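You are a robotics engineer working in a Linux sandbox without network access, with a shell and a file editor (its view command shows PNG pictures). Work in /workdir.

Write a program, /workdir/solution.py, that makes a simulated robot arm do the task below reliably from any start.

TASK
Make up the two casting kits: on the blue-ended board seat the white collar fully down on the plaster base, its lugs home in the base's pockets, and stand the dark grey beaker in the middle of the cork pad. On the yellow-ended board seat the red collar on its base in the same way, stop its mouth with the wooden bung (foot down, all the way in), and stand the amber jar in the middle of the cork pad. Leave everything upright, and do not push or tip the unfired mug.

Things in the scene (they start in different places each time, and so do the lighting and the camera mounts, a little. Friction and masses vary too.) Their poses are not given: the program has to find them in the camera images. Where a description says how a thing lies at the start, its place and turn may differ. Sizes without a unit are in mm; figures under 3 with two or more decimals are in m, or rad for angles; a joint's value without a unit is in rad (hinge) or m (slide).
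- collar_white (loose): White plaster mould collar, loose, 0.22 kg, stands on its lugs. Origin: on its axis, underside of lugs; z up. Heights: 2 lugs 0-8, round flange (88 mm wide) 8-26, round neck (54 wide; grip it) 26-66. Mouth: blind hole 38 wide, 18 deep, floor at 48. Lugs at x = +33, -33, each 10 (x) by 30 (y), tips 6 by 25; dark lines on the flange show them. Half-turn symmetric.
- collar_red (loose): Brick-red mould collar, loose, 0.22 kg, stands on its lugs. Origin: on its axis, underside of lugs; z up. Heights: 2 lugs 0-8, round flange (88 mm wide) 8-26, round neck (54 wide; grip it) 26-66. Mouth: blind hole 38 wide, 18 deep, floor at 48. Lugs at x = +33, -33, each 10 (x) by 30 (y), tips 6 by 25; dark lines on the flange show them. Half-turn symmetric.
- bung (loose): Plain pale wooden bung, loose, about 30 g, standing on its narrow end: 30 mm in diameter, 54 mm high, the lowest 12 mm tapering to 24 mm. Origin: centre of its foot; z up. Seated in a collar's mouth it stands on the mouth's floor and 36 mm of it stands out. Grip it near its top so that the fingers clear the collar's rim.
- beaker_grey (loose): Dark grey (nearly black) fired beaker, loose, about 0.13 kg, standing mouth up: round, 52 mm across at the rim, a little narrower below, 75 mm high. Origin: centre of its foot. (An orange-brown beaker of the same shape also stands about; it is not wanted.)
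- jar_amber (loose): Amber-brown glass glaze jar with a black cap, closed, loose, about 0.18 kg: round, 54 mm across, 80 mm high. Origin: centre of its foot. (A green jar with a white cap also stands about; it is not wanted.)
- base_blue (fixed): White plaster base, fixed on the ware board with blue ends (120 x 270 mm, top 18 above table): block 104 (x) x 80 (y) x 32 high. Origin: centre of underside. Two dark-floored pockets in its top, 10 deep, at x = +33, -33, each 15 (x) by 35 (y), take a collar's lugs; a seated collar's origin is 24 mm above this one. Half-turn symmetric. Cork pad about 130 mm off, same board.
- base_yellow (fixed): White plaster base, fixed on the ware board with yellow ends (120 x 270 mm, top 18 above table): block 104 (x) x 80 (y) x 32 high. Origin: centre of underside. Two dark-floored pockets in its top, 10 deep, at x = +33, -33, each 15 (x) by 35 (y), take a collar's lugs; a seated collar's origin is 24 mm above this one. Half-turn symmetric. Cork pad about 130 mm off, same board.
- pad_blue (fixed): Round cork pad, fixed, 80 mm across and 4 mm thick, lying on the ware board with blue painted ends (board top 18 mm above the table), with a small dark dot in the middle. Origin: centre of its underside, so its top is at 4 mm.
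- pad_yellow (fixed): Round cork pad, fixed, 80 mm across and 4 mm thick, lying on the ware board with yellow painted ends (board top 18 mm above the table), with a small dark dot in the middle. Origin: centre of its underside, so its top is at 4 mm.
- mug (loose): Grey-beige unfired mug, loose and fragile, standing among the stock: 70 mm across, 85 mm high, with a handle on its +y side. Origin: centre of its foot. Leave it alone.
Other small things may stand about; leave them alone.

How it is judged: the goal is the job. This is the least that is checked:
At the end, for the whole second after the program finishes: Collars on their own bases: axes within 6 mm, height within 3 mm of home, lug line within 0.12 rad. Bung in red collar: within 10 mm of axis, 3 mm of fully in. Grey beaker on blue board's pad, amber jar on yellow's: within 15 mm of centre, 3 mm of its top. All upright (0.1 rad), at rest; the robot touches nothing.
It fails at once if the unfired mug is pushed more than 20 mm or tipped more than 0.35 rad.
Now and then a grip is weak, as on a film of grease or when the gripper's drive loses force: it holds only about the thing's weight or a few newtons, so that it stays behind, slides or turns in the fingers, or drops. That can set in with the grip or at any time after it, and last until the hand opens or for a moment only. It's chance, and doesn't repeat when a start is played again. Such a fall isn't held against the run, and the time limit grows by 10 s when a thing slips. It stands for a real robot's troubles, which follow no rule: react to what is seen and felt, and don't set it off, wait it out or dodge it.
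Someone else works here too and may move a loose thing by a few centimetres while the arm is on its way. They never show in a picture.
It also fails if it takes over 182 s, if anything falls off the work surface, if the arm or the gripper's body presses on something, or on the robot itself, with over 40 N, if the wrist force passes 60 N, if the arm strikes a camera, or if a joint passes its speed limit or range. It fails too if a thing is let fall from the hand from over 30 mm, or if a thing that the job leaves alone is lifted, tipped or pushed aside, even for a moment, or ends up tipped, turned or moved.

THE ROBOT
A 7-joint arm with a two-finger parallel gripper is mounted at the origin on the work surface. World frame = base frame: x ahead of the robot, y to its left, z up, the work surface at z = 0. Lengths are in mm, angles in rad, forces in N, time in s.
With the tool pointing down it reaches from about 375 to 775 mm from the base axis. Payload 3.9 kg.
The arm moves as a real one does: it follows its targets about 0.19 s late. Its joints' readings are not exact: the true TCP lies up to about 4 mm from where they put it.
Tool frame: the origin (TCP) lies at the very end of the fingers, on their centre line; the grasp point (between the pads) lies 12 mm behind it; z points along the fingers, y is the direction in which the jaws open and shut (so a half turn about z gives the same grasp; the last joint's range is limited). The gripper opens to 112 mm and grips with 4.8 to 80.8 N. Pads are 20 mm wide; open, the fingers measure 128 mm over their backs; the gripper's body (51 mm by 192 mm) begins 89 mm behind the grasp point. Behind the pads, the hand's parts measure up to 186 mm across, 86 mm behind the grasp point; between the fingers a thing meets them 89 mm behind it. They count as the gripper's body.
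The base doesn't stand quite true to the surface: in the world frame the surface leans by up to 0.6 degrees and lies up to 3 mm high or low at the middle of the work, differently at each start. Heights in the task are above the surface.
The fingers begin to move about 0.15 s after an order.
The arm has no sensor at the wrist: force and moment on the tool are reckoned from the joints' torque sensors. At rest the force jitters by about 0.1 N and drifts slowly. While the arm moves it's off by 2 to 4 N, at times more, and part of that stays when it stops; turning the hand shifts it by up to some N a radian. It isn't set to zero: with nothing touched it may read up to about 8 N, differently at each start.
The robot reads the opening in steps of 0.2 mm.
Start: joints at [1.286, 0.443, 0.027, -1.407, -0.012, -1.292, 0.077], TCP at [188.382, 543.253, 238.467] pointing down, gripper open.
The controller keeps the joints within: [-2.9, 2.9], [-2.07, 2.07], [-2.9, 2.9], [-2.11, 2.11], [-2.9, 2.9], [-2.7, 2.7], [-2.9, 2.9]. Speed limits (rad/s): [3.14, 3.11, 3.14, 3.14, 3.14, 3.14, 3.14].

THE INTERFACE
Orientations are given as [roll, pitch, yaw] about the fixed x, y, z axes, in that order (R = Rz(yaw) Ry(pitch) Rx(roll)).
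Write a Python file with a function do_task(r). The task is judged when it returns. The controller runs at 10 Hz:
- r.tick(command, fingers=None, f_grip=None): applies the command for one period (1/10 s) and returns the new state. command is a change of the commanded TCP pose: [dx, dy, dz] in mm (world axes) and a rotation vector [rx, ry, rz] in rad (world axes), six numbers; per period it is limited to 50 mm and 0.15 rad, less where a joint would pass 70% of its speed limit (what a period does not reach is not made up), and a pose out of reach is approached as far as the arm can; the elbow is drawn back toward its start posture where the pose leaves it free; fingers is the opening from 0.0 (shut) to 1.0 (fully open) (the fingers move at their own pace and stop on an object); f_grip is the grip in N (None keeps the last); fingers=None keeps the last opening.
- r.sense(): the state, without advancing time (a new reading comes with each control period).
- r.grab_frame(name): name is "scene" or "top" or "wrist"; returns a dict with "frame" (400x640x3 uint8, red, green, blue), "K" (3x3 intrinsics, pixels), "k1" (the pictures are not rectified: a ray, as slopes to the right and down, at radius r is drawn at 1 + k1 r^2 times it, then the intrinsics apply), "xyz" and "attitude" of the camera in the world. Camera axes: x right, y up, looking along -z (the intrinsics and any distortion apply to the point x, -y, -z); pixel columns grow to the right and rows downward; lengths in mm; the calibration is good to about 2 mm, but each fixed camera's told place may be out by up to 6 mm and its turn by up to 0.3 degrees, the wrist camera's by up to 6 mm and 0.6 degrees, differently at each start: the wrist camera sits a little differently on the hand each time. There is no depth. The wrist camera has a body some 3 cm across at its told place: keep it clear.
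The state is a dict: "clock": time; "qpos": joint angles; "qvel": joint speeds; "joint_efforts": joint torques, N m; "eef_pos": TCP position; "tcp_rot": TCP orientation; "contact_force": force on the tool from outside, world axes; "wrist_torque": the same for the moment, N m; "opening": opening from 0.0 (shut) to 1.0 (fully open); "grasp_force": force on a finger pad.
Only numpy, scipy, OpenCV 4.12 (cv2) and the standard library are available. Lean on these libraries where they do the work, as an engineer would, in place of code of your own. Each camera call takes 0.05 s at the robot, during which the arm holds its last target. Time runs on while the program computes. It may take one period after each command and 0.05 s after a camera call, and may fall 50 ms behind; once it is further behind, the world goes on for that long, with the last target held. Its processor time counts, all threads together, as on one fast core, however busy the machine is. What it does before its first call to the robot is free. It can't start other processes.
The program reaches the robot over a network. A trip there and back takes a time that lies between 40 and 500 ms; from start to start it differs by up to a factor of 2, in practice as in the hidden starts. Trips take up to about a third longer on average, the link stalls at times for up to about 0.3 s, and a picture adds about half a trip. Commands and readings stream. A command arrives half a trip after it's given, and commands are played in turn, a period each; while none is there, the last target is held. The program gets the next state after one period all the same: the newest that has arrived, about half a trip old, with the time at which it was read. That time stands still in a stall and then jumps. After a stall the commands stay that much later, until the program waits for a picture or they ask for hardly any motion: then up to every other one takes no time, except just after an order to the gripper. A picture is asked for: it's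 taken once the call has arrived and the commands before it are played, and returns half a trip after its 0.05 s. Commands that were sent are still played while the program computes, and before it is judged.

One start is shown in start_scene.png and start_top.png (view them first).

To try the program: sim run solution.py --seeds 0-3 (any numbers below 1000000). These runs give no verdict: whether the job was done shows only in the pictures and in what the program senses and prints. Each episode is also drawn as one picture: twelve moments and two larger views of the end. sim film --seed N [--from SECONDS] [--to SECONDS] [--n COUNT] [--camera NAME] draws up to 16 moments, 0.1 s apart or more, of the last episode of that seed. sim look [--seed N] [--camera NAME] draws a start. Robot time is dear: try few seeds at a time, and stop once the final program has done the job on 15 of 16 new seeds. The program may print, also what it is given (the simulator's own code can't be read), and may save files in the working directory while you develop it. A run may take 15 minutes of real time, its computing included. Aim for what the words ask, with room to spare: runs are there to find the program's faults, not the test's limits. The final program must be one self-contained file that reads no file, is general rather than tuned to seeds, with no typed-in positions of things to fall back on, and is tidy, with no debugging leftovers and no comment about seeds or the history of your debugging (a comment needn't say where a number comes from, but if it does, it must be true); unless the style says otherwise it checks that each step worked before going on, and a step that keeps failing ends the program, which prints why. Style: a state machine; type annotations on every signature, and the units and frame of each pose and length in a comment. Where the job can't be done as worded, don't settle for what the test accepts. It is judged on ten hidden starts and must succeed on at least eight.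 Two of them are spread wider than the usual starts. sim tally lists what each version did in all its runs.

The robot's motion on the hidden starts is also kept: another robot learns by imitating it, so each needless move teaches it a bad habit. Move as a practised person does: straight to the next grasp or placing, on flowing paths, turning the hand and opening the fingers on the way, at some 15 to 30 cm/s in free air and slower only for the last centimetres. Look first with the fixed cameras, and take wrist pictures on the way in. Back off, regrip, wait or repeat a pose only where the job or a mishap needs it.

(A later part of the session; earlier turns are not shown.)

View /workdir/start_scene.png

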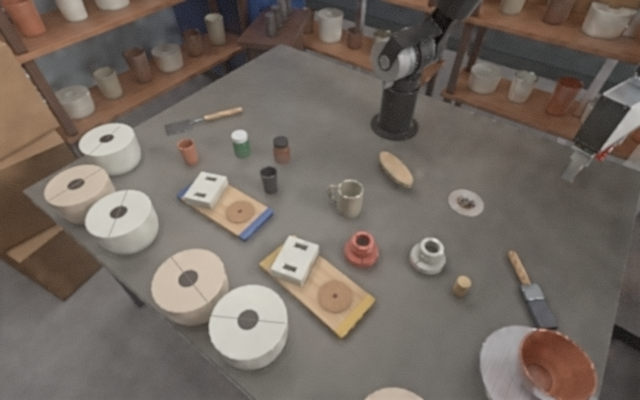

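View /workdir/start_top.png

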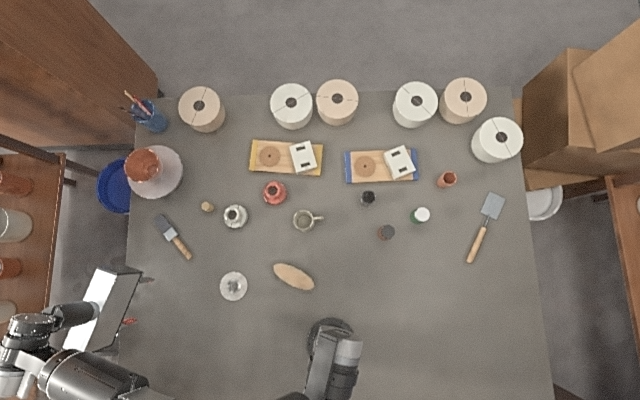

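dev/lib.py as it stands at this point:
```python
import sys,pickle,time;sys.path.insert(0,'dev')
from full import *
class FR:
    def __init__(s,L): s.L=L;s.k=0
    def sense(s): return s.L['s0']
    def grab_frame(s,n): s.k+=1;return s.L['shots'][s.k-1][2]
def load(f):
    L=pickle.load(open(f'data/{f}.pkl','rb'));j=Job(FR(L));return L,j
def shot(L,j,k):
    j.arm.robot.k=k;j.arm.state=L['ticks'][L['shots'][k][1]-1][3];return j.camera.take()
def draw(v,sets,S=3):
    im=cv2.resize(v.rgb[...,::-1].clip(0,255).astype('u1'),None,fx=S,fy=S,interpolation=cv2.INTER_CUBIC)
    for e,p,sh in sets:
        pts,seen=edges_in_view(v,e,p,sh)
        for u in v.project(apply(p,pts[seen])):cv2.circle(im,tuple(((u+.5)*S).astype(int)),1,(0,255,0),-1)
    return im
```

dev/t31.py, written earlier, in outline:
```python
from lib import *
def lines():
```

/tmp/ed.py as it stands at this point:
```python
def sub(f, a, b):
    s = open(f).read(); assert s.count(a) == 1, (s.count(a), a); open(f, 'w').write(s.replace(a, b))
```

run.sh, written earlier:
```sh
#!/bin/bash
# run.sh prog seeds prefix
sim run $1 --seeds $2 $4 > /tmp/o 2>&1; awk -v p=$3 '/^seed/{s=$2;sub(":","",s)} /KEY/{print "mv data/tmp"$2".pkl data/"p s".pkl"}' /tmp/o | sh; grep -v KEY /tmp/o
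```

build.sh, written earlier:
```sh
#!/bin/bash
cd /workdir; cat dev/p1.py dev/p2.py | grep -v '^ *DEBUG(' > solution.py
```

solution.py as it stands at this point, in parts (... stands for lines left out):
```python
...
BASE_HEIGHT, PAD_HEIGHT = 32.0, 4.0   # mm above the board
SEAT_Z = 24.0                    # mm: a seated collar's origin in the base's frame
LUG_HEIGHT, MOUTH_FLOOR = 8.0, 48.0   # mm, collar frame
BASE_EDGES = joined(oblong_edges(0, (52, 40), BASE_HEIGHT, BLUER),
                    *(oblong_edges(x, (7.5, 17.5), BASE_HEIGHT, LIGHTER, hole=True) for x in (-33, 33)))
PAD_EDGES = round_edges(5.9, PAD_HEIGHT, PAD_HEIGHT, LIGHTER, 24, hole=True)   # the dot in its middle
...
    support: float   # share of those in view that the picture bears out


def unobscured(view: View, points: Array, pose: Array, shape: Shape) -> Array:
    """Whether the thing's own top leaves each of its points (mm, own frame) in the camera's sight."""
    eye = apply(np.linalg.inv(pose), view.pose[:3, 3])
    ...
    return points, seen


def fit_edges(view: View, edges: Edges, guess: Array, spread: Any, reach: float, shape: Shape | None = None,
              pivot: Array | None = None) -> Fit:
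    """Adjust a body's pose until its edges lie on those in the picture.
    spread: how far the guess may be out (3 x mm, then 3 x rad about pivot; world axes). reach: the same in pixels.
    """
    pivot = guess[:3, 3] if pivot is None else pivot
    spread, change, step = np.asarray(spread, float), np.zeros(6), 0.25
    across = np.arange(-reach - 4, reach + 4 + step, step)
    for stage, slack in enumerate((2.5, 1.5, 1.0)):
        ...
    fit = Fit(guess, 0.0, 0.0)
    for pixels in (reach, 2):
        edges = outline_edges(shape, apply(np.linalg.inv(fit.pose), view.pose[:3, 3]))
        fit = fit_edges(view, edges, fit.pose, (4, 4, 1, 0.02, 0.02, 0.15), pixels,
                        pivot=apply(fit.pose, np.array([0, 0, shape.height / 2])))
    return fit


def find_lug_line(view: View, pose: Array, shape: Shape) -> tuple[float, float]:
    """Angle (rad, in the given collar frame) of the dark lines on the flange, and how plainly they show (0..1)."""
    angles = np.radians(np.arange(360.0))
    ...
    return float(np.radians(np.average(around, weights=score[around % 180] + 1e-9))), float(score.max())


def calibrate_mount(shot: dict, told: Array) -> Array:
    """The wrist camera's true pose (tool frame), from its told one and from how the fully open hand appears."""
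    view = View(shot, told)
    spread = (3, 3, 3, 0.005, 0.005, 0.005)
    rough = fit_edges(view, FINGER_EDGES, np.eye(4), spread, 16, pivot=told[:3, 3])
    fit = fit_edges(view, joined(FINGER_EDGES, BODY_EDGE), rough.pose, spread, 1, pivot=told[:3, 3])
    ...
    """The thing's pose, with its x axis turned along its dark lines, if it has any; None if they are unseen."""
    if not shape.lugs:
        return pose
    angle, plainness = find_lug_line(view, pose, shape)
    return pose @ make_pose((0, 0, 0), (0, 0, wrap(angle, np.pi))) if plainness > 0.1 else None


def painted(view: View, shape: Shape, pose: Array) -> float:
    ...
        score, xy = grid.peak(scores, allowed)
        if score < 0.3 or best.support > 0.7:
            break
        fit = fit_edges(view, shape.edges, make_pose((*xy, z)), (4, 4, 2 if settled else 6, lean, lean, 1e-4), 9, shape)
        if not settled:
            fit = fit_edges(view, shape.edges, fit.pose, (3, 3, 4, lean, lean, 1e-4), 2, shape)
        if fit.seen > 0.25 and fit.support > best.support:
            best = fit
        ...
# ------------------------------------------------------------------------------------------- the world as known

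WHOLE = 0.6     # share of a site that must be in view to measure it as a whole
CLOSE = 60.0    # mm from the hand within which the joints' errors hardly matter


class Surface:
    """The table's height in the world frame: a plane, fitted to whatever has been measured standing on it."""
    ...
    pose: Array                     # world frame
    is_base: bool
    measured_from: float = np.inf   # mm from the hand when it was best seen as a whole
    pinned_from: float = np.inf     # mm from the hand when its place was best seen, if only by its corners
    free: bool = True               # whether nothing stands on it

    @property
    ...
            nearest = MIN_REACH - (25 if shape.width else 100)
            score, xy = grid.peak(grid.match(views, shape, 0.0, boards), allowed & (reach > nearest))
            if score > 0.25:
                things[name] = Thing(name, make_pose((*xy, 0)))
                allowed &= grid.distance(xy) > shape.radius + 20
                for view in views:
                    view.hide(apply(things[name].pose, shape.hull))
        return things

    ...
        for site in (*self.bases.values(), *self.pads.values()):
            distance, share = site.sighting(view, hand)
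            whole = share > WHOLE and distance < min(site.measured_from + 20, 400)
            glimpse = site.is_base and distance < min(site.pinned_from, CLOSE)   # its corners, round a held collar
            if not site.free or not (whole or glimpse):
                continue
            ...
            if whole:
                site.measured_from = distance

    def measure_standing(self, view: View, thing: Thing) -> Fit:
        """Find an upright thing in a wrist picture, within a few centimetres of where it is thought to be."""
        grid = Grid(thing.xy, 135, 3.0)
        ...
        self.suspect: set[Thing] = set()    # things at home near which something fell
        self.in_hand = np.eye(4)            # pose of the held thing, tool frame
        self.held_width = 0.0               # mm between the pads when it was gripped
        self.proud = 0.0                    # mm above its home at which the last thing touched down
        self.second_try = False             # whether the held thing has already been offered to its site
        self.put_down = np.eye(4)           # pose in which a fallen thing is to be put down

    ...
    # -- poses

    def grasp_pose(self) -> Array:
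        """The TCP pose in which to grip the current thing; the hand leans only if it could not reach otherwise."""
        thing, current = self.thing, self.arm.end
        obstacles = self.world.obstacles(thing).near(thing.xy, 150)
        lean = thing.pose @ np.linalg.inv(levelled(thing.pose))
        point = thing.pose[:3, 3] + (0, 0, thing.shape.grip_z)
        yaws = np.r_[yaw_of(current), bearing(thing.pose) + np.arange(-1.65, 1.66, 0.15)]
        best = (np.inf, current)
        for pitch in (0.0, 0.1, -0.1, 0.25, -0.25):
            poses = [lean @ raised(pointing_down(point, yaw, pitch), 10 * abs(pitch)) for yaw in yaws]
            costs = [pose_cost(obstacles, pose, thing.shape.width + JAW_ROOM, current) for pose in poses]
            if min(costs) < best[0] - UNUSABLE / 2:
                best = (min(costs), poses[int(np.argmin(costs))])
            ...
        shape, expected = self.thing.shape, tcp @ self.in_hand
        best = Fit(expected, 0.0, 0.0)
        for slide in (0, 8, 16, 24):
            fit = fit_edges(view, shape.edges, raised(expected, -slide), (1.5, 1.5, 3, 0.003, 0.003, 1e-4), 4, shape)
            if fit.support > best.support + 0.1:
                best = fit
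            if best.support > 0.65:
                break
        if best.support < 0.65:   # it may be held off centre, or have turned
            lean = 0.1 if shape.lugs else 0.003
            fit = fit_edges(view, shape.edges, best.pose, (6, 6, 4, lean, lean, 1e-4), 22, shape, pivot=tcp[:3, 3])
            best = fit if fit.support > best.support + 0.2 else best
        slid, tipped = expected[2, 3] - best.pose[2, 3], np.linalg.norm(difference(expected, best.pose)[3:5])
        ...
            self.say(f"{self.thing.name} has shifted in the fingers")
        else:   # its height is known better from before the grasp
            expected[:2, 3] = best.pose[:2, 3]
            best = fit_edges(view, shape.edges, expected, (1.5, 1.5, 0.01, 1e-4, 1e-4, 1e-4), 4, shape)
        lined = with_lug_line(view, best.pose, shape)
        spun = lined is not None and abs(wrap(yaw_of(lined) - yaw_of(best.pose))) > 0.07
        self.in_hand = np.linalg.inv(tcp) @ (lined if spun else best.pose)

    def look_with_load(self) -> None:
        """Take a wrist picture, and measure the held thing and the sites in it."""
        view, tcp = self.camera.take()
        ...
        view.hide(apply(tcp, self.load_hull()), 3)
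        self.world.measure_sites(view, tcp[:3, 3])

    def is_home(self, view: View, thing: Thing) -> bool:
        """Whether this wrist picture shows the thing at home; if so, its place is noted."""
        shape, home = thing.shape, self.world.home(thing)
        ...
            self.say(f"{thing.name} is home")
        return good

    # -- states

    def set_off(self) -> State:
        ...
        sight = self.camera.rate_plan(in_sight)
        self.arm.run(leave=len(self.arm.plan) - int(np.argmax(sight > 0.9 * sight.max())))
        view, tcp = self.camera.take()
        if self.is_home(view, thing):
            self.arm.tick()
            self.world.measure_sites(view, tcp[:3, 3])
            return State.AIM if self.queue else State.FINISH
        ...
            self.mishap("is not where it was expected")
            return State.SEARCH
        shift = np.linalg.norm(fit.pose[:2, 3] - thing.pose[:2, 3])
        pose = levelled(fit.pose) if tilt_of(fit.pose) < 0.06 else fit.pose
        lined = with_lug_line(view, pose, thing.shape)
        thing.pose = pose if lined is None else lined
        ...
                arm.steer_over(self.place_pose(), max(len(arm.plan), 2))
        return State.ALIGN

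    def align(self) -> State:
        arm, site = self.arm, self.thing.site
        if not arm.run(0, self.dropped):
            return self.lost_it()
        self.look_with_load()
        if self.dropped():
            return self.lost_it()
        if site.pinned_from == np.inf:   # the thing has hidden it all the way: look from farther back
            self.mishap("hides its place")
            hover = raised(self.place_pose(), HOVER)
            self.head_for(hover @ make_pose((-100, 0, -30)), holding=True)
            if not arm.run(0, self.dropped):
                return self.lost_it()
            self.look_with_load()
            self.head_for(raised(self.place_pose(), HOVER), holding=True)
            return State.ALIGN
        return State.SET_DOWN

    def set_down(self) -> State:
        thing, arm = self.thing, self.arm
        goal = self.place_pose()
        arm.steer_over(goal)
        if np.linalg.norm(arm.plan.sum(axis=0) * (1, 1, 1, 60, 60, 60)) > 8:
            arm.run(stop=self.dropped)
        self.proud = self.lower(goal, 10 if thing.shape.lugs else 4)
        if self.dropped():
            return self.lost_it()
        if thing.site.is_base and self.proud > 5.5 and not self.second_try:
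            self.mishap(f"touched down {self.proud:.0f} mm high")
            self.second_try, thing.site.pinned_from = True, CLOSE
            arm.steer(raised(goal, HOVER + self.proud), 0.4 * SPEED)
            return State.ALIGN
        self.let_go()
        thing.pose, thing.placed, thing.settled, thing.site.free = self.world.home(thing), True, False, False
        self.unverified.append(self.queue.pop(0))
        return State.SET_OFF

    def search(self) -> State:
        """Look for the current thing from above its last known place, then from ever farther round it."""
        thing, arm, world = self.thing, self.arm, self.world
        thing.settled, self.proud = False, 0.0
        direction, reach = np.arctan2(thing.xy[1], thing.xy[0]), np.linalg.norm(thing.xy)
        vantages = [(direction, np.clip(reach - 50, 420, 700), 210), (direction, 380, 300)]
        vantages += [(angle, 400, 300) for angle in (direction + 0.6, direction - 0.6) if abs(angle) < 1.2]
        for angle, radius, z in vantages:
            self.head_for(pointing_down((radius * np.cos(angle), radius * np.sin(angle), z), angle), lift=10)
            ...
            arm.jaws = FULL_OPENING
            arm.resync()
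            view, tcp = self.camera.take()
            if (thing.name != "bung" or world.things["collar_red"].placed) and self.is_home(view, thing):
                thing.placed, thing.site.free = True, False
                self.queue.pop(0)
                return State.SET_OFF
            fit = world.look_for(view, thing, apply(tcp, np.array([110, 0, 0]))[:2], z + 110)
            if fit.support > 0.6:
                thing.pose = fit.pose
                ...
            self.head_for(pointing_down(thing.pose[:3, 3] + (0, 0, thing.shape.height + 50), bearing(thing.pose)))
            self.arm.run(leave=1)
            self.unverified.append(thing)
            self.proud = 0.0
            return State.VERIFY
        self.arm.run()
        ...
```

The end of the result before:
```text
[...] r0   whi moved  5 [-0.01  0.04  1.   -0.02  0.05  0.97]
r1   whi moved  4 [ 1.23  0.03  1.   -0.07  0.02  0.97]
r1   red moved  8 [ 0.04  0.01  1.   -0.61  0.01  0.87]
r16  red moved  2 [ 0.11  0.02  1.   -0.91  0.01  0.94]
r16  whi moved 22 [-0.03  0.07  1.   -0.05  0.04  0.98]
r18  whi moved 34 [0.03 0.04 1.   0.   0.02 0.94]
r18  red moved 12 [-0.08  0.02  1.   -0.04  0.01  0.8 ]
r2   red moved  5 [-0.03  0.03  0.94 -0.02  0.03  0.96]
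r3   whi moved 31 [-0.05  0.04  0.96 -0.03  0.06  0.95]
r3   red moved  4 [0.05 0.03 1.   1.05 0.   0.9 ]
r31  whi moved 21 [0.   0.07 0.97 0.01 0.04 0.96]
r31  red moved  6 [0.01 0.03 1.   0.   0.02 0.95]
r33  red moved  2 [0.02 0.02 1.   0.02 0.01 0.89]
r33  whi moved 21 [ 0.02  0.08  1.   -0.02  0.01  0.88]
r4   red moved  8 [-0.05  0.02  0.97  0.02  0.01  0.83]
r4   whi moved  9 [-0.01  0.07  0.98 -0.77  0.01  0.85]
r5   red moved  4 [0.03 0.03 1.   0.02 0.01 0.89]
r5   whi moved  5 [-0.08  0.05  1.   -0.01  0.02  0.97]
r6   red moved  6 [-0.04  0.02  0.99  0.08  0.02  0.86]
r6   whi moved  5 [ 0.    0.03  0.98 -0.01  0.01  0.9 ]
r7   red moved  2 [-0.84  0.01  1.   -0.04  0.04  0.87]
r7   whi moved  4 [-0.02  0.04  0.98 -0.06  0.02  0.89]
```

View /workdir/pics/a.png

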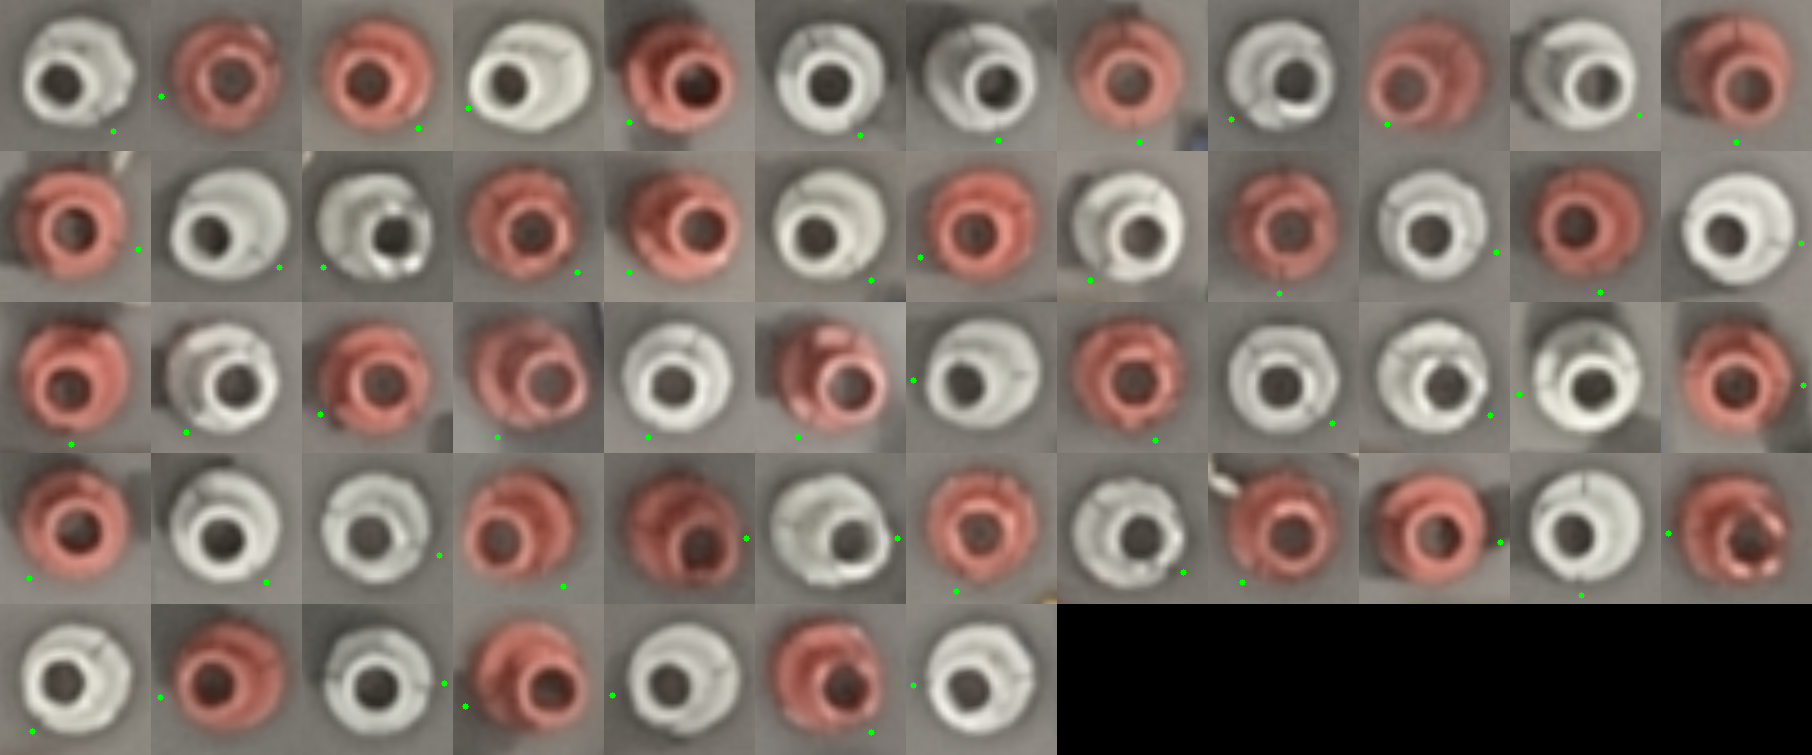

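```bash
cd /workdir && cat > dev/t33.py <<'EOF'
from lib import *
from t31 import model,lines
C=pickle.load(open('data/seat3.pkl','rb'));S=1e-4
for c in C:
    sh=SHAPES[c['name']];v,tcp=copy.deepcopy(c['hover']);v.hide(apply(tcp@c['H'],sh.hull),3)
    b=c['bv'].copy();b[2,3]=c['b'][2,3]-(2 if tilt_of(c['rel'])>.035 else 0);c['bh']=fit_edges(v,BASE_EDGES,b,(6,6,.3,.002,.002,.08),10).pose
for k in('now','top','all','now+l','all+l'):
  for tilt,z in((S,.01),(S,3),(.02,.01),(.02,3)):
    R=[]
    for c in C:
        sh=SHAPES[c['name']];v,tcp=c['hover'];e=model(c['name'],k[:3])
        ft=fit_edges(v,e,tcp@c['H'],(2,2,z,tilt,tilt,S),7,sh)
        if '+l' in k:ft=fit_edges(v,joined(e,lines()),ft.pose,(2,2,z,tilt,tilt,.02),2,sh)
        p=np.linalg.inv(c['bh'])@c['pre']@np.linalg.inv(tcp)@ft.pose;o=np.array([0,0,6.])
        d=c['pre'][:3,:3].T@c['bh'][:3,:3]@(apply(c['rel'],o)-apply(p,o))
        R.append((*d[:2],wrap(yaw_of(c['rel'])-yaw_of(p),np.pi)*38,c['name']=='collar_white',abs(wrap(yaw_of(c['H']),np.pi))>.9,ft.support))
    R=np.array(R,float);print(k.ljust(6),tilt,z,end=' ')
    for w,l in((1,0),(1,1),(0,0),(0,1)):m=(R[:,3]==w)&(R[:,4]==l);print('| %s%s x %.1f±%.1f y %.1f±%.1f a %.1f'%('rw'[w],'_L'[l],R[m,0].mean(),R[m,0].std(),R[m,1].mean(),R[m,1].std(),R[m,2].std()),end=' ')
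    print('%.2f'%R[:,5].min())
EOF
python3 dev/t33.py
```

```text
now    0.0001 0.01 | w_ x -0.0±0.9 y -0.3±0.5 a 0.5 | wL x -1.4±1.0 y -1.2±1.0 a 0.8 | r_ x -0.1±0.8 y -0.2±0.7 a 1.3 | rL x -0.7±1.5 y -0.0±0.8 a 0.6 0.53
now    0.0001 3 | w_ x 0.0±0.9 y -0.3±0.5 a 0.5 | wL x -1.0±0.8 y -1.1±1.0 a 0.8 | r_ x 0.4±0.7 y -0.1±0.7 a 1.3 | rL x -0.4±1.5 y 0.0±0.8 a 0.6 0.58
now    0.02 0.01 | w_ x -0.5±0.8 y -0.7±0.7 a 0.5 | wL x -1.9±0.9 y -1.2±1.2 a 0.8 | r_ x -0.3±0.9 y -0.4±0.5 a 1.3 | rL x -0.7±1.6 y -0.0±0.8 a 0.6 0.63
now    0.02 3 | w_ x -0.4±0.8 y -0.6±0.7 a 0.5 | wL x -0.9±1.5 y -0.9±1.3 a 0.8 | r_ x 0.1±0.7 y -0.2±0.5 a 1.3 | rL x -0.5±1.5 y -0.0±0.7 a 0.6 0.71
top    0.0001 0.01 | w_ x -0.1±0.9 y -0.4±0.5 a 0.5 | wL x -1.3±1.0 y -1.2±1.0 a 0.8 | r_ x -0.1±0.8 y -0.2±0.7 a 1.3 | rL x -0.7±1.5 y -0.0±0.8 a 0.6 0.41
top    0.0001 3 | w_ x 0.2±1.1 y -0.3±0.5 a 0.5 | wL x -0.4±0.8 y -1.0±1.0 a 0.8 | r_ x 0.2±0.9 y -0.2±0.7 a 1.3 | rL x -0.5±1.5 y -0.0±0.8 a 0.6 0.41
top    0.02 0.01 | w_ x -0.6±0.9 y -0.8±0.5 a 0.5 | wL x -0.8±1.1 y -1.2±1.5 a 0.8 | r_ x -0.7±1.2 y -0.4±0.5 a 1.3 | rL x -0.7±1.6 y -0.2±0.8 a 0.6 0.50
top    0.02 3 | w_ x -0.4±1.0 y -0.7±0.6 a 0.5 | wL x -0.1±1.2 y -0.9±1.4 a 0.8 | r_ x -0.5±1.2 y -0.4±0.5 a 1.3 | rL x -0.6±1.6 y -0.2±0.8 a 0.6 0.56
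all    0.0001 0.01 | w_ x 0.2±0.9 y -0.3±0.5 a 0.5 | wL x -1.1±1.0 y -1.2±1.0 a 0.8 | r_ x 0.1±0.9 y -0.2±0.7 a 1.3 | rL x -0.5±1.5 y 0.0±0.8 a 0.6 0.50
all    0.0001 3 | w_ x 0.7±0.9 y -0.2±0.6 a 0.5 | wL x -0.5±0.8 y -1.0±1.0 a 0.8 | r_ x 0.3±1.0 y -0.2±0.7 a 1.3 | rL x -0.4±1.5 y 0.1±0.8 a 0.6 0.53
all    0.02 0.01 | w_ x -0.6±0.9 y -0.8±0.6 a 0.5 | wL x -0.9±1.1 y -1.2±1.5 a 0.8 | r_ x -0.4±1.5 y -0.3±0.6 a 1.3 | rL x -0.6±1.5 y -0.1±0.9 a 0.6 0.61
all    0.02 3 | w_ x -0.3±0.9 y -0.7±0.6 a 0.5 | wL x -0.4±1.1 y -0.9±1.4 a 0.8 | r_ x -0.3±1.7 y -0.3±0.7 a 1.3 | rL x -0.6±1.5 y -0.1±0.8 a 0.6 0.61
now+l  0.0001 0.01 | w_ x -0.1±0.9 y -0.3±0.5 a 0.3 | wL x -1.4±1.0 y -1.2±1.0 a 0.8 | r_ x -0.1±0.8 y -0.2±0.7 a 0.4 | rL x -0.7±1.5 y -0.0±0.8 a 0.6 0.55
now+l  0.0001 3 | w_ x 0.0±0.9 y -0.3±0.5 a 0.3 | wL x -0.9±0.8 y -1.1±1.0 a 0.8 | r_ x 0.5±0.7 y -0.1±0.7 a 0.4 | rL x -0.4±1.5 y 0.0±0.8 a 0.6 0.61
now+l  0.02 0.01 | w_ x -0.5±0.8 y -0.7±0.7 a 0.2 | wL x -2.0±1.0 y -1.2±1.2 a 0.9 | r_ x -0.4±0.9 y -0.4±0.5 a 0.3 | rL x -0.6±1.6 y -0.0±0.8 a 0.6 0.65
now+l  0.02 3 | w_ x -0.4±0.8 y -0.6±0.7 a 0.2 | wL x -0.7±1.9 y -0.9±1.3 a 0.9 | r_ x 0.1±0.8 y -0.2±0.5 a 0.3 | rL x -0.4±1.5 y 0.0±0.7 a 0.6 0.75
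all+l  0.0001 0.01 | w_ x 0.2±0.9 y -0.3±0.5 a 0.3 | wL x -1.1±1.0 y -1.2±1.0 a 0.7 | r_ x 0.1±0.9 y -0.2±0.7 a 0.4 | rL x -0.5±1.5 y 0.0±0.8 a 0.5 0.51
all+l  0.0001 3 | w_ x 0.7±0.9 y -0.1±0.6 a 0.3 | wL x -0.3±0.9 y -1.0±1.0 a 0.7 | r_ x 0.4±1.1 y -0.1±0.7 a 0.4 | rL x -0.3±1.5 y 0.1±0.8 a 0.5 0.54
all+l  0.02 0.01 | w_ x -0.6±1.0 y -0.9±0.6 a 0.3 | wL x -0.7±1.3 y -1.1±1.6 a 1.6 | r_ x -0.5±1.8 y -0.2±0.8 a 0.4 | rL x -0.6±1.6 y -0.1±0.9 a 0.6 0.59
all+l  0.02 3 | w_ x -0.4±1.0 y -0.7±0.6 a 0.3 | wL x -0.1±1.5 y -1.1±1.4 a 0.8 | r_ x -0.3±2.0 y -0.2±0.8 a 0.3 | rL x -0.6±1.6 y -0.2±0.9 a 0.6 0.66
```

```bash
cd /workdir && cat > /tmp/e10.py <<'EOF'
import sys,re; sys.path.insert(0,'/tmp')
from ed import sub
p1,p2='dev/p1.py','dev/p2.py'
def cut(f,a,b,new):
    s=open(f).read();i=s.index(a);j=s.index(b,i);open(f,'w').write(s[:i]+new+s[j:])
cut(p1,"def find_lug_line(","def calibrate_mount(",'''def line_scores(view: View, pose: Array, shape: Shape) -> Array:
    """How plainly (0..1) a dark line shows on the flange of a collar at that pose, for each degree of half a turn."""
    angles = np.radians(np.arange(360.0))
    radii = np.arange(30.0, 42.5, 1.5)[:, None]   # mm, own frame
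    light, seen = [], True
    for aside in (0.0, -4.0, 4.0):   # mm beside the line
        points = np.dstack([radii * np.cos(angles + aside / radii), radii * np.sin(angles + aside / radii),
                            np.full((len(radii), 360), 26.0)]).reshape(-1, 3)
        pixels = view.project(apply(pose, points))
        seen = seen & view.shows(pixels) & unobscured(view, points, pose, shape)
        light.append(sample(view.rgb[..., 0], pixels[None])[0] + 1)
    darkness = (np.clip(1 - light[0] / np.minimum(light[1], light[2]), 0, 0.6) * seen).reshape(-1, 180)
    return darkness.sum(axis=0) / (seen.reshape(-1, 180).sum(axis=0) + 3)


def along_line(pose: Array, scores: Array) -> Array:
    """A collar's pose, turned about its axis so that x lies along the best scored line."""
    around = np.argmax(scores) + np.arange(-4, 5)
    angle = np.radians(np.average(around, weights=scores[around % 180] + 1e-9))
    return pose @ make_pose((0, 0, 0), (0, 0, wrap(angle, np.pi)))


''')
sub(p2,'''    angle, plainness = find_lug_line(view, pose, shape)
    return pose @ make_pose((0, 0, 0), (0, 0, wrap(angle, np.pi))) if plainness > 0.1 else None
''','''    scores = line_scores(view, pose, shape)
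    return along_line(pose, scores) if scores.max() > 0.1 else None
''')
sub(p2,'''                things[name] = Thing(name, make_pose((*xy, 0)))
''','''                pose = make_pose((*xy, 0))
                if shape.lugs:
                    fits = [fit_edges(view, shape.edges, pose, (4, 4, 0.5, 1e-4, 1e-4, 1e-4), 2, shape) for view in views]
                    pose = along_line(pose, sum(line_scores(view, fit.pose, shape) for view, fit in zip(views, fits)))
                things[name] = Thing(name, pose)
'''.replace("(4, 4, 0.5, 1e-4, 1e-4, 1e-4), 2, shape) for","flat(4, 0.5), 2, shape) for"))
sub(p2,"view.hide(apply(things[name].pose, shape.hull))","view.hide(apply(pose, shape.hull))")
sub(p1,"def unobscured(",'''def flat(across: float, up: float, tilt: float = 1e-4, turn: float = 1e-4) -> Array:
    """How far the pose of something level may be out: mm across and up, rad of tilt and of turn (world axes)."""
    return np.array([across, across, up, tilt, tilt, turn])


def unobscured(''')
sub(p1,"(4, 4, 1, 0.02, 0.02, 0.15)","flat(4, 1, 0.02, 0.15)")
sub(p1,"spread = (3, 3, 3, 0.005, 0.005, 0.005)","spread = np.array([3, 3, 3, 0.005, 0.005, 0.005])   # mm and rad, tool frame")
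sub(p1,"guess: Array, spread: Any, reach","guess: Array, spread: Array, reach")
sub(p1,"spread, change, step = np.asarray(spread, float), np.zeros(6), 0.25","change, step = np.zeros(6), 0.25")
sub(p2,"(4, 4, 2 if settled else 6, lean, lean, 1e-4)","flat(4, 2 if settled else 6, lean)")
sub(p2,"(3, 3, 4, lean, lean, 1e-4), 2","flat(3, 4, lean), 2")
sub(p2,"(1.5, 1.5, 3, 0.003, 0.003, 1e-4)","flat(1.5, 3, 0.003)")
sub(p2,"(6, 6, 4, lean, lean, 1e-4)","flat(6, 4, lean)")
sub(p2,"(1.5, 1.5, 0.01, 1e-4, 1e-4, 1e-4)","flat(1.5, 0.01)")
sub(p2,"if best.support < 0.65:   # it may","if best.support < 0.55:   # it may")
cut(p2,"        spun = lined is not None","    def look_with_load",'''        self.in_hand = np.linalg.inv(tcp) @ (best.pose if lined is None else lined)
        DEBUG("in_hand", self.in_hand[:3, 3], wrap(yaw_of(self.in_hand), np.pi), best[1:])

''')
# sites
sub(p2,"    pinned_from: float = np.inf     # mm from the hand when its place was best seen, if only by its corners\n","    located: bool = False           # whether the wrist camera has measured it, if only by its corners\n")
cut(p2,"            glimpse = site.is_base and","    def measure_standing",'''            glimpse = site.is_base and distance < CLOSE   # its corners, round a held collar
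            if not site.free or not (whole or glimpse):
                continue
            gives_height = site.is_base and share > 0.38
            spread = flat(6, 4 if gives_height else 0.3, 0.002, 0.08) if site.is_base else flat(6, 0.3)
            fit = fit_edges(view, site.edges, self.on_top(site.pose), spread, 11 if site.located else 18)
            DEBUG("site", site.is_base, whole, distance, fit.pose[:3, 3], yaw_of(fit.pose), fit[1:])
            if fit.support < 0.7:
                continue
            if gives_height:
                self.surface.add(fit.pose[:2, 3], fit.pose[2, 3] - BOARD_TOP, 0.8 + distance / 100 if whole else 2.5)
            site.pose, site.located = levelled(fit.pose), True
            sight = site.pose[:3, 3] - view.pose[:3, 3]   # a picture says least about the place along this line
            site.pose[:3, 3] += sight * (self.on_top(site.pose)[2, 3] - site.pose[2, 3]) / sight[2]
            if whole:
                site.measured_from = distance

    def inspect(self, view: View, thing: Thing) -> tuple[Fit, bool]:
        """Measure a thing at its home in a wrist picture, and say whether it sits there as it should."""
        shape, home = thing.shape, self.home(thing)
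        fit = fit_edges(view, shape.edges, home, flat(3, 3, 0.003), 8, shape)
        if fit.support < 0.6 or not shape.lugs:
            x, y, z = apply(np.linalg.inv(home), fit.pose[:3, 3])
            DEBUG("verify", np.array([x, y, z]), 0.0, fit[1:])
            return fit, bool(fit.support >= 0.6 and np.hypot(x, y) < 8 and abs(z) < 8.5)
        lined = with_lug_line(view, fit.pose, shape)
        upright = fit.pose if lined is None else lined
        leaning = fit_edges(view, shape.edges, upright, flat(3, 3, 0.1), 2, shape)
        round_it = copy.deepcopy(view)
        round_it.hide(apply(upright, shape.hull), 2)
        base = fit_edges(round_it, BASE_EDGES, raised(home, -SEAT_Z), flat(6, 4, 0.002, 0.08), 10)
        seated = np.linalg.inv(raised(base.pose, SEAT_Z) if base.support > 0.7 else home) @ upright
        (x, y, z), askew = seated[:3, 3], abs(wrap(yaw_of(seated), np.pi)) * (lined is not None)
        lug_offset = max(abs(x) + 15 * askew, abs(y) + 38 * askew)   # mm, of a lug's corner, base frame
        DEBUG("verify", seated[:3, 3], askew, fit[1:], lug_offset, tilt_of(leaning.pose), base[1:])
        return leaning, bool(lug_offset < LUG_PLAY + 0.7 and z < 2.2 and tilt_of(leaning.pose) < PLUMB)

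''')
sub(p1,"BASE_EDGES = joined(","LUG_PLAY = 2.5                   # mm each way between a lug and its pocket\nBASE_EDGES = joined(")
sub(p2,"CLOSE = 60.0    # mm from the hand within which the joints' errors hardly matter\n","CLOSE = 60.0    # mm from the hand within which the joints' errors hardly matter\nPLUMB = 0.035   # rad of measured tilt below which a collar is taken to stand flat\n")
sub(p2,"tilt_of(fit.pose) < 0.06 else","tilt_of(fit.pose) < PLUMB else")
cut(p2,"    def is_home(","    # -- states",'''    def note_home(self, thing: Thing, fit: Fit) -> None:
        """Note that the thing has been seen at home, with the place of its top as measured."""
        top = apply(fit.pose, np.array([0, 0, thing.shape.height]))   # mm, world frame
        thing.pose = make_pose((*top[:2], self.world.home(thing)[2, 3]))
        thing.placed, thing.site.free = True, False
        self.say(f"{thing.name} is home")

''')
cut(p2,"        if self.is_home(view, thing):\n            self.arm.tick()","    def aim(",'''        fit, at_home = self.world.inspect(view, thing)
        if at_home:
            self.note_home(thing, fit)
            self.arm.tick()
            self.world.measure_sites(view, tcp[:3, 3])
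            return State.AIM if self.queue else State.FINISH
        self.arm.brake()
        self.queue.insert(0, thing)
        thing.placed = False
        self.mishap("is not home")
        if fit.support < 0.6:
            return State.SEARCH
        thing.pose = fit.pose
        return State.SET_OFF

''')
cut(p2,'''            if (thing.name != "bung" or world.things["collar_red"].placed) and''',"            fit = world.look_for(view, thing, apply(",'''            fit, at_home = world.inspect(view, thing)
            if at_home and (thing.name != "bung" or world.things["collar_red"].placed):
                self.note_home(self.queue.pop(0), fit)
                return State.SET_OFF
''')
sub(p2,"thing.settled, self.proud = False, 0.0","thing.settled = False")
sub(p2,"            self.proud = 0.0\n","")
sub(p2,"        self.proud = 0.0                    # mm above its home at which the last thing touched down\n","")
cut(p2,"    def align(self)","    def search(",'''    def align(self) -> State:
        thing, arm = self.thing, self.arm
        if not arm.run(stop=self.dropped):
            return self.lost_it()
        self.look_with_load()
        if thing.shape.lugs:   # the lugs have little play: look once more, nearly at rest, just before they enter
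            arm.steer_over(self.place_pose())
            arm.steer(raised(self.place_pose(), LAST_LOOK + 1), 0.4 * SPEED, periods=4)
            arm.steer(raised(arm.end, -1), delay=len(arm.plan), periods=1)
            if not arm.run(stop=self.dropped):
                return self.lost_it()
            self.look_with_load()
        if self.dropped():
            return self.lost_it()
        if thing.site.located:
            return State.SET_DOWN
        self.mishap("hides its place")   # so look from farther back
        self.head_for(raised(self.place_pose(), HOVER) @ make_pose((-100, 0, -30)), holding=True)
        if not arm.run(stop=self.dropped):
            return self.lost_it()
        self.look_with_load()
        self.head_for(raised(self.place_pose(), HOVER), holding=True)
        return State.ALIGN

    def set_down(self) -> State:
        thing, arm = self.thing, self.arm
        goal = self.place_pose()
        arm.steer_over(goal, periods=2)
        if np.linalg.norm(arm.plan.sum(axis=0) * (1, 1, 1, 60, 60, 60)) > (3 if thing.shape.lugs else 8):
            arm.run(stop=self.dropped)
        proud = self.lower(goal, 8 if thing.shape.lugs else 4)
        if self.dropped():
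            return self.lost_it()
        if thing.site.is_base and proud > 6 and not self.second_try:
            self.mishap(f"touched down {proud:.0f} mm high")
            self.second_try = True
            arm.steer(raised(goal, HOVER + proud), 0.4 * SPEED)
            return State.ALIGN
        self.let_go()
        thing.pose, thing.placed, thing.settled, thing.site.free = self.world.home(thing), True, False, False
        self.unverified.append(self.queue.pop(0))
        return State.SET_OFF

''')
sub(p2,'''        """The TCP pose in which to grip the current thing; the hand leans only if it could not reach otherwise."""''','''        """The TCP pose in which to grip the current thing; the hand leans only if it could not reach otherwise.

        A collar is best held with its lug line toward the camera, which then sees that line and the base's far end.
        """''')
sub(p2,'''        best = (np.inf, current)
''','''        across_lugs = 1.5 * thing.shape.lugs * wrap(yaws - yaw_of(thing.pose), np.pi) ** 2
        best = (np.inf, current)
''')
sub(p2,"costs = [pose_cost(obstacles, pose, thing.shape.width + JAW_ROOM, current) for pose in poses]","costs = across_lugs + [pose_cost(obstacles, pose, thing.shape.width + JAW_ROOM, current) for pose in poses]")
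EOF
python3 /tmp/e10.py; dev/build.sh; python3 -m pyflakes solution.py;  awk 'length>120{print FILENAME": "FNR": "length}' solution.py; cat dev/p1.py dev/p2.py dev/tail.py > dev/full.py; cat dev/full.py dev/only.py > dev/fullc.py; for s in 19 101 22 24 26-27; do dev/run.sh dev/fullc.py $s m | grep -v -e 'site False' -e drawn -e ' run$' -e neighbour -e printed -e ' aim ' -e ' grasp ' -e ' load '; done
```

```text
seed 19: ran (22.86 s, 0.5 s of it while the program computed)
  peaks (forces smoothed over 0.04 s; joint_speed as a share of its limit): {'wrist_N': 28.61, 'joint_speed': 0.39}
      4.5 s  collar_white is 6 mm from where it was expected and not in full view
             site True True 152.363 [ 669.53 -204.06   20.13] -0.164 [1.   0.97]
             in_hand [ 1.24  0.47 34.17] -1.053 [0.73 0.73]
             site True False 19.456 [ 671.17 -204.11   18.78] -0.163 [0.34 0.96]
             in_hand [ 1.24  0.57 34.17] -1.054 [0.73 0.68]
             site True False 5.46 [ 670.06 -205.15   18.32] -0.167 [0.39 0.84]
             touch -0.589 [ 670.65 -203.75   76.11] [-4.15 -0.85 13.52] -0.104 21
             verify [ 0.84  0.33 -2.43] 0.016 [0.84 0.82] 1.086 0.014 [0.4  0.93]
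     11.7 s  collar_white is home
             in_hand [ 2.69  0.63 37.41] -0.169 [0.73 0.94]
             site True False 19.848 [584.95 240.04  22.51] 0.36 [0.37 0.96]
             in_hand [ 2.7   0.66 37.41] -0.17 [0.73 0.94]
             site True False 2.613 [584.3  239.43  21.01] 0.353 [0.24 1.  ]
             touch -1.825 [581.72 239.91  80.67] [-1.66 -2.29  8.13] -0.366 21
             verify [-0.55  0.68 -2.06] 0.011 [0.84 0.96] 1.097 0.012 [0.32 1.  ]
     21.1 s  collar_red is home
     21.5 s  both kits are made up
seed 101: ran (24.14 s, 0.5 s of it while the program computed)
  peaks (forces smoothed over 0.04 s; joint_speed as a share of its limit): {'wrist_N': 11.4, 'joint_speed': 0.27}
             in_hand [ 1.35  0.24 35.14] 0.185 [0.72 0.92]
             site True False 15.372 [621.43 194.45  17.37] -0.139 [0.37 1.  ]
             in_hand [ 1.35  0.25 35.14] 0.184 [0.73 0.94]
             site True False 2.398 [623.74 193.89  17.35] -0.135 [0.32 0.85]
             touch 0.406 [623.21 194.79  76.86] [ 5.42 -3.47  4.71] -4.116 18
             verify [ 1.98  0.59 -1.63] 0.003 [0.91 0.99] 2.024 0.004 [0.46 1.  ]
     11.8 s  collar_red is home
     14.3 s  collar_white slipped out of the fingers
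             in_hand [-1.    0.54 37.96] 0.315 [0.71 0.71]
             site True False 21.762 [ 652.42 -302.62   19.65] 0.016 [0.43 0.95]
             in_hand [-0.99  0.41 37.96] 0.318 [0.71 0.81]
             site True False 2.292 [ 654.26 -302.58   18.71] 0.011 [0.26 0.92]
             touch 2.145 [ 655.13 -302.3    82.67] [ 2.78 -3.83  3.38] -2.295 17
             verify [ 2.78 -0.64  0.13] 0.003 [0.84 0.93] 2.825 0.017 [0.38 1.  ]
     22.4 s  collar_white is home
     22.8 s  both kits are made up
seed 22: ran (21.02 s, 0.49 s of it while the program computed)
  peaks (forces smoothed over 0.04 s; joint_speed as a share of its limit): {'wrist_N': 24.93, 'joint_speed': 0.38}
             in_hand [-1.62  0.92 36.41] -0.379 [0.71 0.68]
             site True False 16.744 [ 667.72 -218.16   17.86] 0.036 [0.49 1.  ]
             in_hand [-1.6   0.84 36.41] -0.377 [0.71 0.78]
             site True False 3.97 [ 668.93 -218.34   18.  ] 0.037 [0.25 0.95]
             touch -0.087 [ 671.15 -218.06   78.46] [-0.39  2.01  5.4 ] -6.046 19
             verify [ 1.43  0.3  -1.15] 0.002 [0.89 0.83] 1.459 0.012 [0.43 0.98]
     11.6 s  collar_white is home
             in_hand [-0.33  0.77 37.96] -0.142 [0.72 0.89]
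             site True False 15.721 [669.75 234.98  16.61] 0.428 [0.47 0.99]
             in_hand [-0.31  0.72 37.96] -0.139 [0.72 0.91]
             site True False 1.225 [671.17 234.11  16.69] 0.454 [0.25 0.95]
             touch -1.259 [671.43 235.21  77.51] [-0.83  0.16  1.14] -5.664 20
             verify [ 0.48 -1.   -2.77] 0.033 [0.85 0.98] 2.243 0.002 [0.39 0.88]
     19.3 s  collar_red is home
     19.6 s  both kits are made up
seed 24: ran (20.77 s, 0.5 s of it while the program computed)
  peaks (forces smoothed over 0.04 s; joint_speed as a share of its limit): {'wrist_N': 20.26, 'joint_speed': 0.38}; upsets: ['collar_white was moved 35 mm at 2.2 s']
             in_hand [ 0.7   0.26 35.98] -0.223 [0.63 0.72]
             site True False 17.611 [679.3  -38.51  20.47] 0.371 [0.48 1.  ]
             site True True 173.303 [629.88 142.51  22.9 ] -0.344 [0.7  0.94]
             in_hand [ 0.71  0.28 35.98] -0.225 [0.63 0.75]
             site True False 2.153 [679.26 -38.83  20.8 ] 0.367 [0.23 1.  ]
             touch -3.098 [678.63 -38.47  77.63] [-0.07  1.95  5.35] -0.86 22
             verify [ 0.45  0.07 -0.47] 0.02 [0.89 0.85] 0.836 0.01 [0.4  0.97]
     11.2 s  collar_white is home
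             site True True 169.765 [629.84 142.75  22.67] -0.345 [0.66 0.97]
             in_hand [ 0.13  0.66 37.93] 0.108 [0.62 0.95]
             site True False 19.628 [630.82 144.33  21.33] -0.345 [0.49 0.99]
             in_hand [ 0.13  0.63 37.93] 0.111 [0.62 0.91]
             site True False 1.299 [631.82 143.68  21.08] -0.343 [0.25 0.92]
             touch 0.08 [631.93 144.68  83.06] [0.6  2.39 4.19] -1.594 18
             verify [-0.67  0.91 -2.46] 0.004 [0.85 0.99] 1.076 0.011 [0.3  0.98]
     19.1 s  collar_red is home
     19.4 s  both kits are made up
seed 26: ran (21.25 s, 0.48 s of it while the program computed)
  peaks (forces smoothed over 0.04 s; joint_speed as a share of its limit): {'wrist_N': 14.77, 'joint_speed': 0.25}
             in_hand [ 0.22  0.28 35.45] 0.258 [0.72 0.86]
             site True False 16.577 [ 660.42 -232.88   17.7 ] 0.256 [0.43 0.94]
             in_hand [ 0.22  0.36 35.45] 0.255 [0.72 0.86]
             site True False 1.884 [ 660.7  -231.23   17.63] 0.258 [0.28 0.81]
             touch 1.477 [ 660.61 -230.82   78.61] [-0.29 -0.41  3.01] -3.905 17
             verify [-1.26 -0.49 -2.14] 0.005 [0.84 0.97] 1.33 0.006 [0.39 0.96]
     10.2 s  collar_red is home
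             in_hand [ 0.74  0.25 35.29] 0.181 [0.73 0.82]
             site True False 21.229 [533.43  77.81  18.73] 0.438 [0.47 0.93]
             in_hand [ 0.77  0.26 35.29] 0.181 [0.72 0.87]
             site True False 2.976 [534.19  77.06  17.47] 0.449 [0.33 0.71]
             touch -2.039 [533.75  77.3   74.93] [-0.56 -0.14  4.28] -3.68 20
             verify [-1.25 -0.29 -3.23] 0.013 [0.84 0.83] 1.444 0.006 [0.38 0.91]
     19.6 s  collar_white is home
     19.9 s  both kits are made up
seed 27: ran (24.17 s, 0.82 s of it while the program computed)
  peaks (forces smoothed over 0.04 s; joint_speed as a share of its limit): {'wrist_N': 21.08, 'joint_speed': 0.36}; upsets: ['collar_white was moved 32 mm at 2.8 s']
      5.0 s  collar_red slipped out of the fingers
             verify [0. 0. 0.] 0.0 [0. 0.]
             look_for [(1.0, 1.0), (1.0, 0.29), (0.0, 0.0), (0.0, 0.0), (0.0, 0.0)]
      6.4 s  collar_red is found standing at [441. 160.]
             in_hand [-0.91  0.66 37.81] -0.014 [0.69 0.89]
             site True False 16.928 [678.22 207.39  23.82] -0.089 [0.41 0.98]
             in_hand [-0.9   0.69 37.81] -0.015 [0.69 0.95]
             site True False 1.408 [679.68 207.31  22.36] -0.096 [0.27 0.88]
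             touch 1.223 [681.01 208.14  85.12] [-5.61 -2.1   9.64] -0.843 17
             verify [ 0.24  0.82 -5.83] 0.002 [0.87 1.  ] 0.887 0.01 [0.45 0.98]
     14.0 s  collar_red is home
             site True True 242.551 [ 661.67 -137.29   22.35] 0.255 [0.64 0.95]
             in_hand [ 3.46  0.44 38.8 ] -0.073 [0.72 0.59]
             site True False 18.759 [ 661.11 -139.83   23.24] 0.261 [0.52 0.99]
             in_hand [ 3.52  0.46 38.8 ] -0.073 [0.72 0.85]
             site True False 1.085 [ 661.09 -140.04   22.37] 0.259 [0.26 0.97]
             touch -0.07 [ 661.52 -139.32   85.12] [-3.06 -1.49  4.67] -3.496 18
             verify [ 0.04  0.33 -1.51] 0.001 [0.83 0.9 ] 0.373 0.016 [0.34 1.  ]
     22.5 s  collar_white is home
     22.8 s  both kits are made up
```

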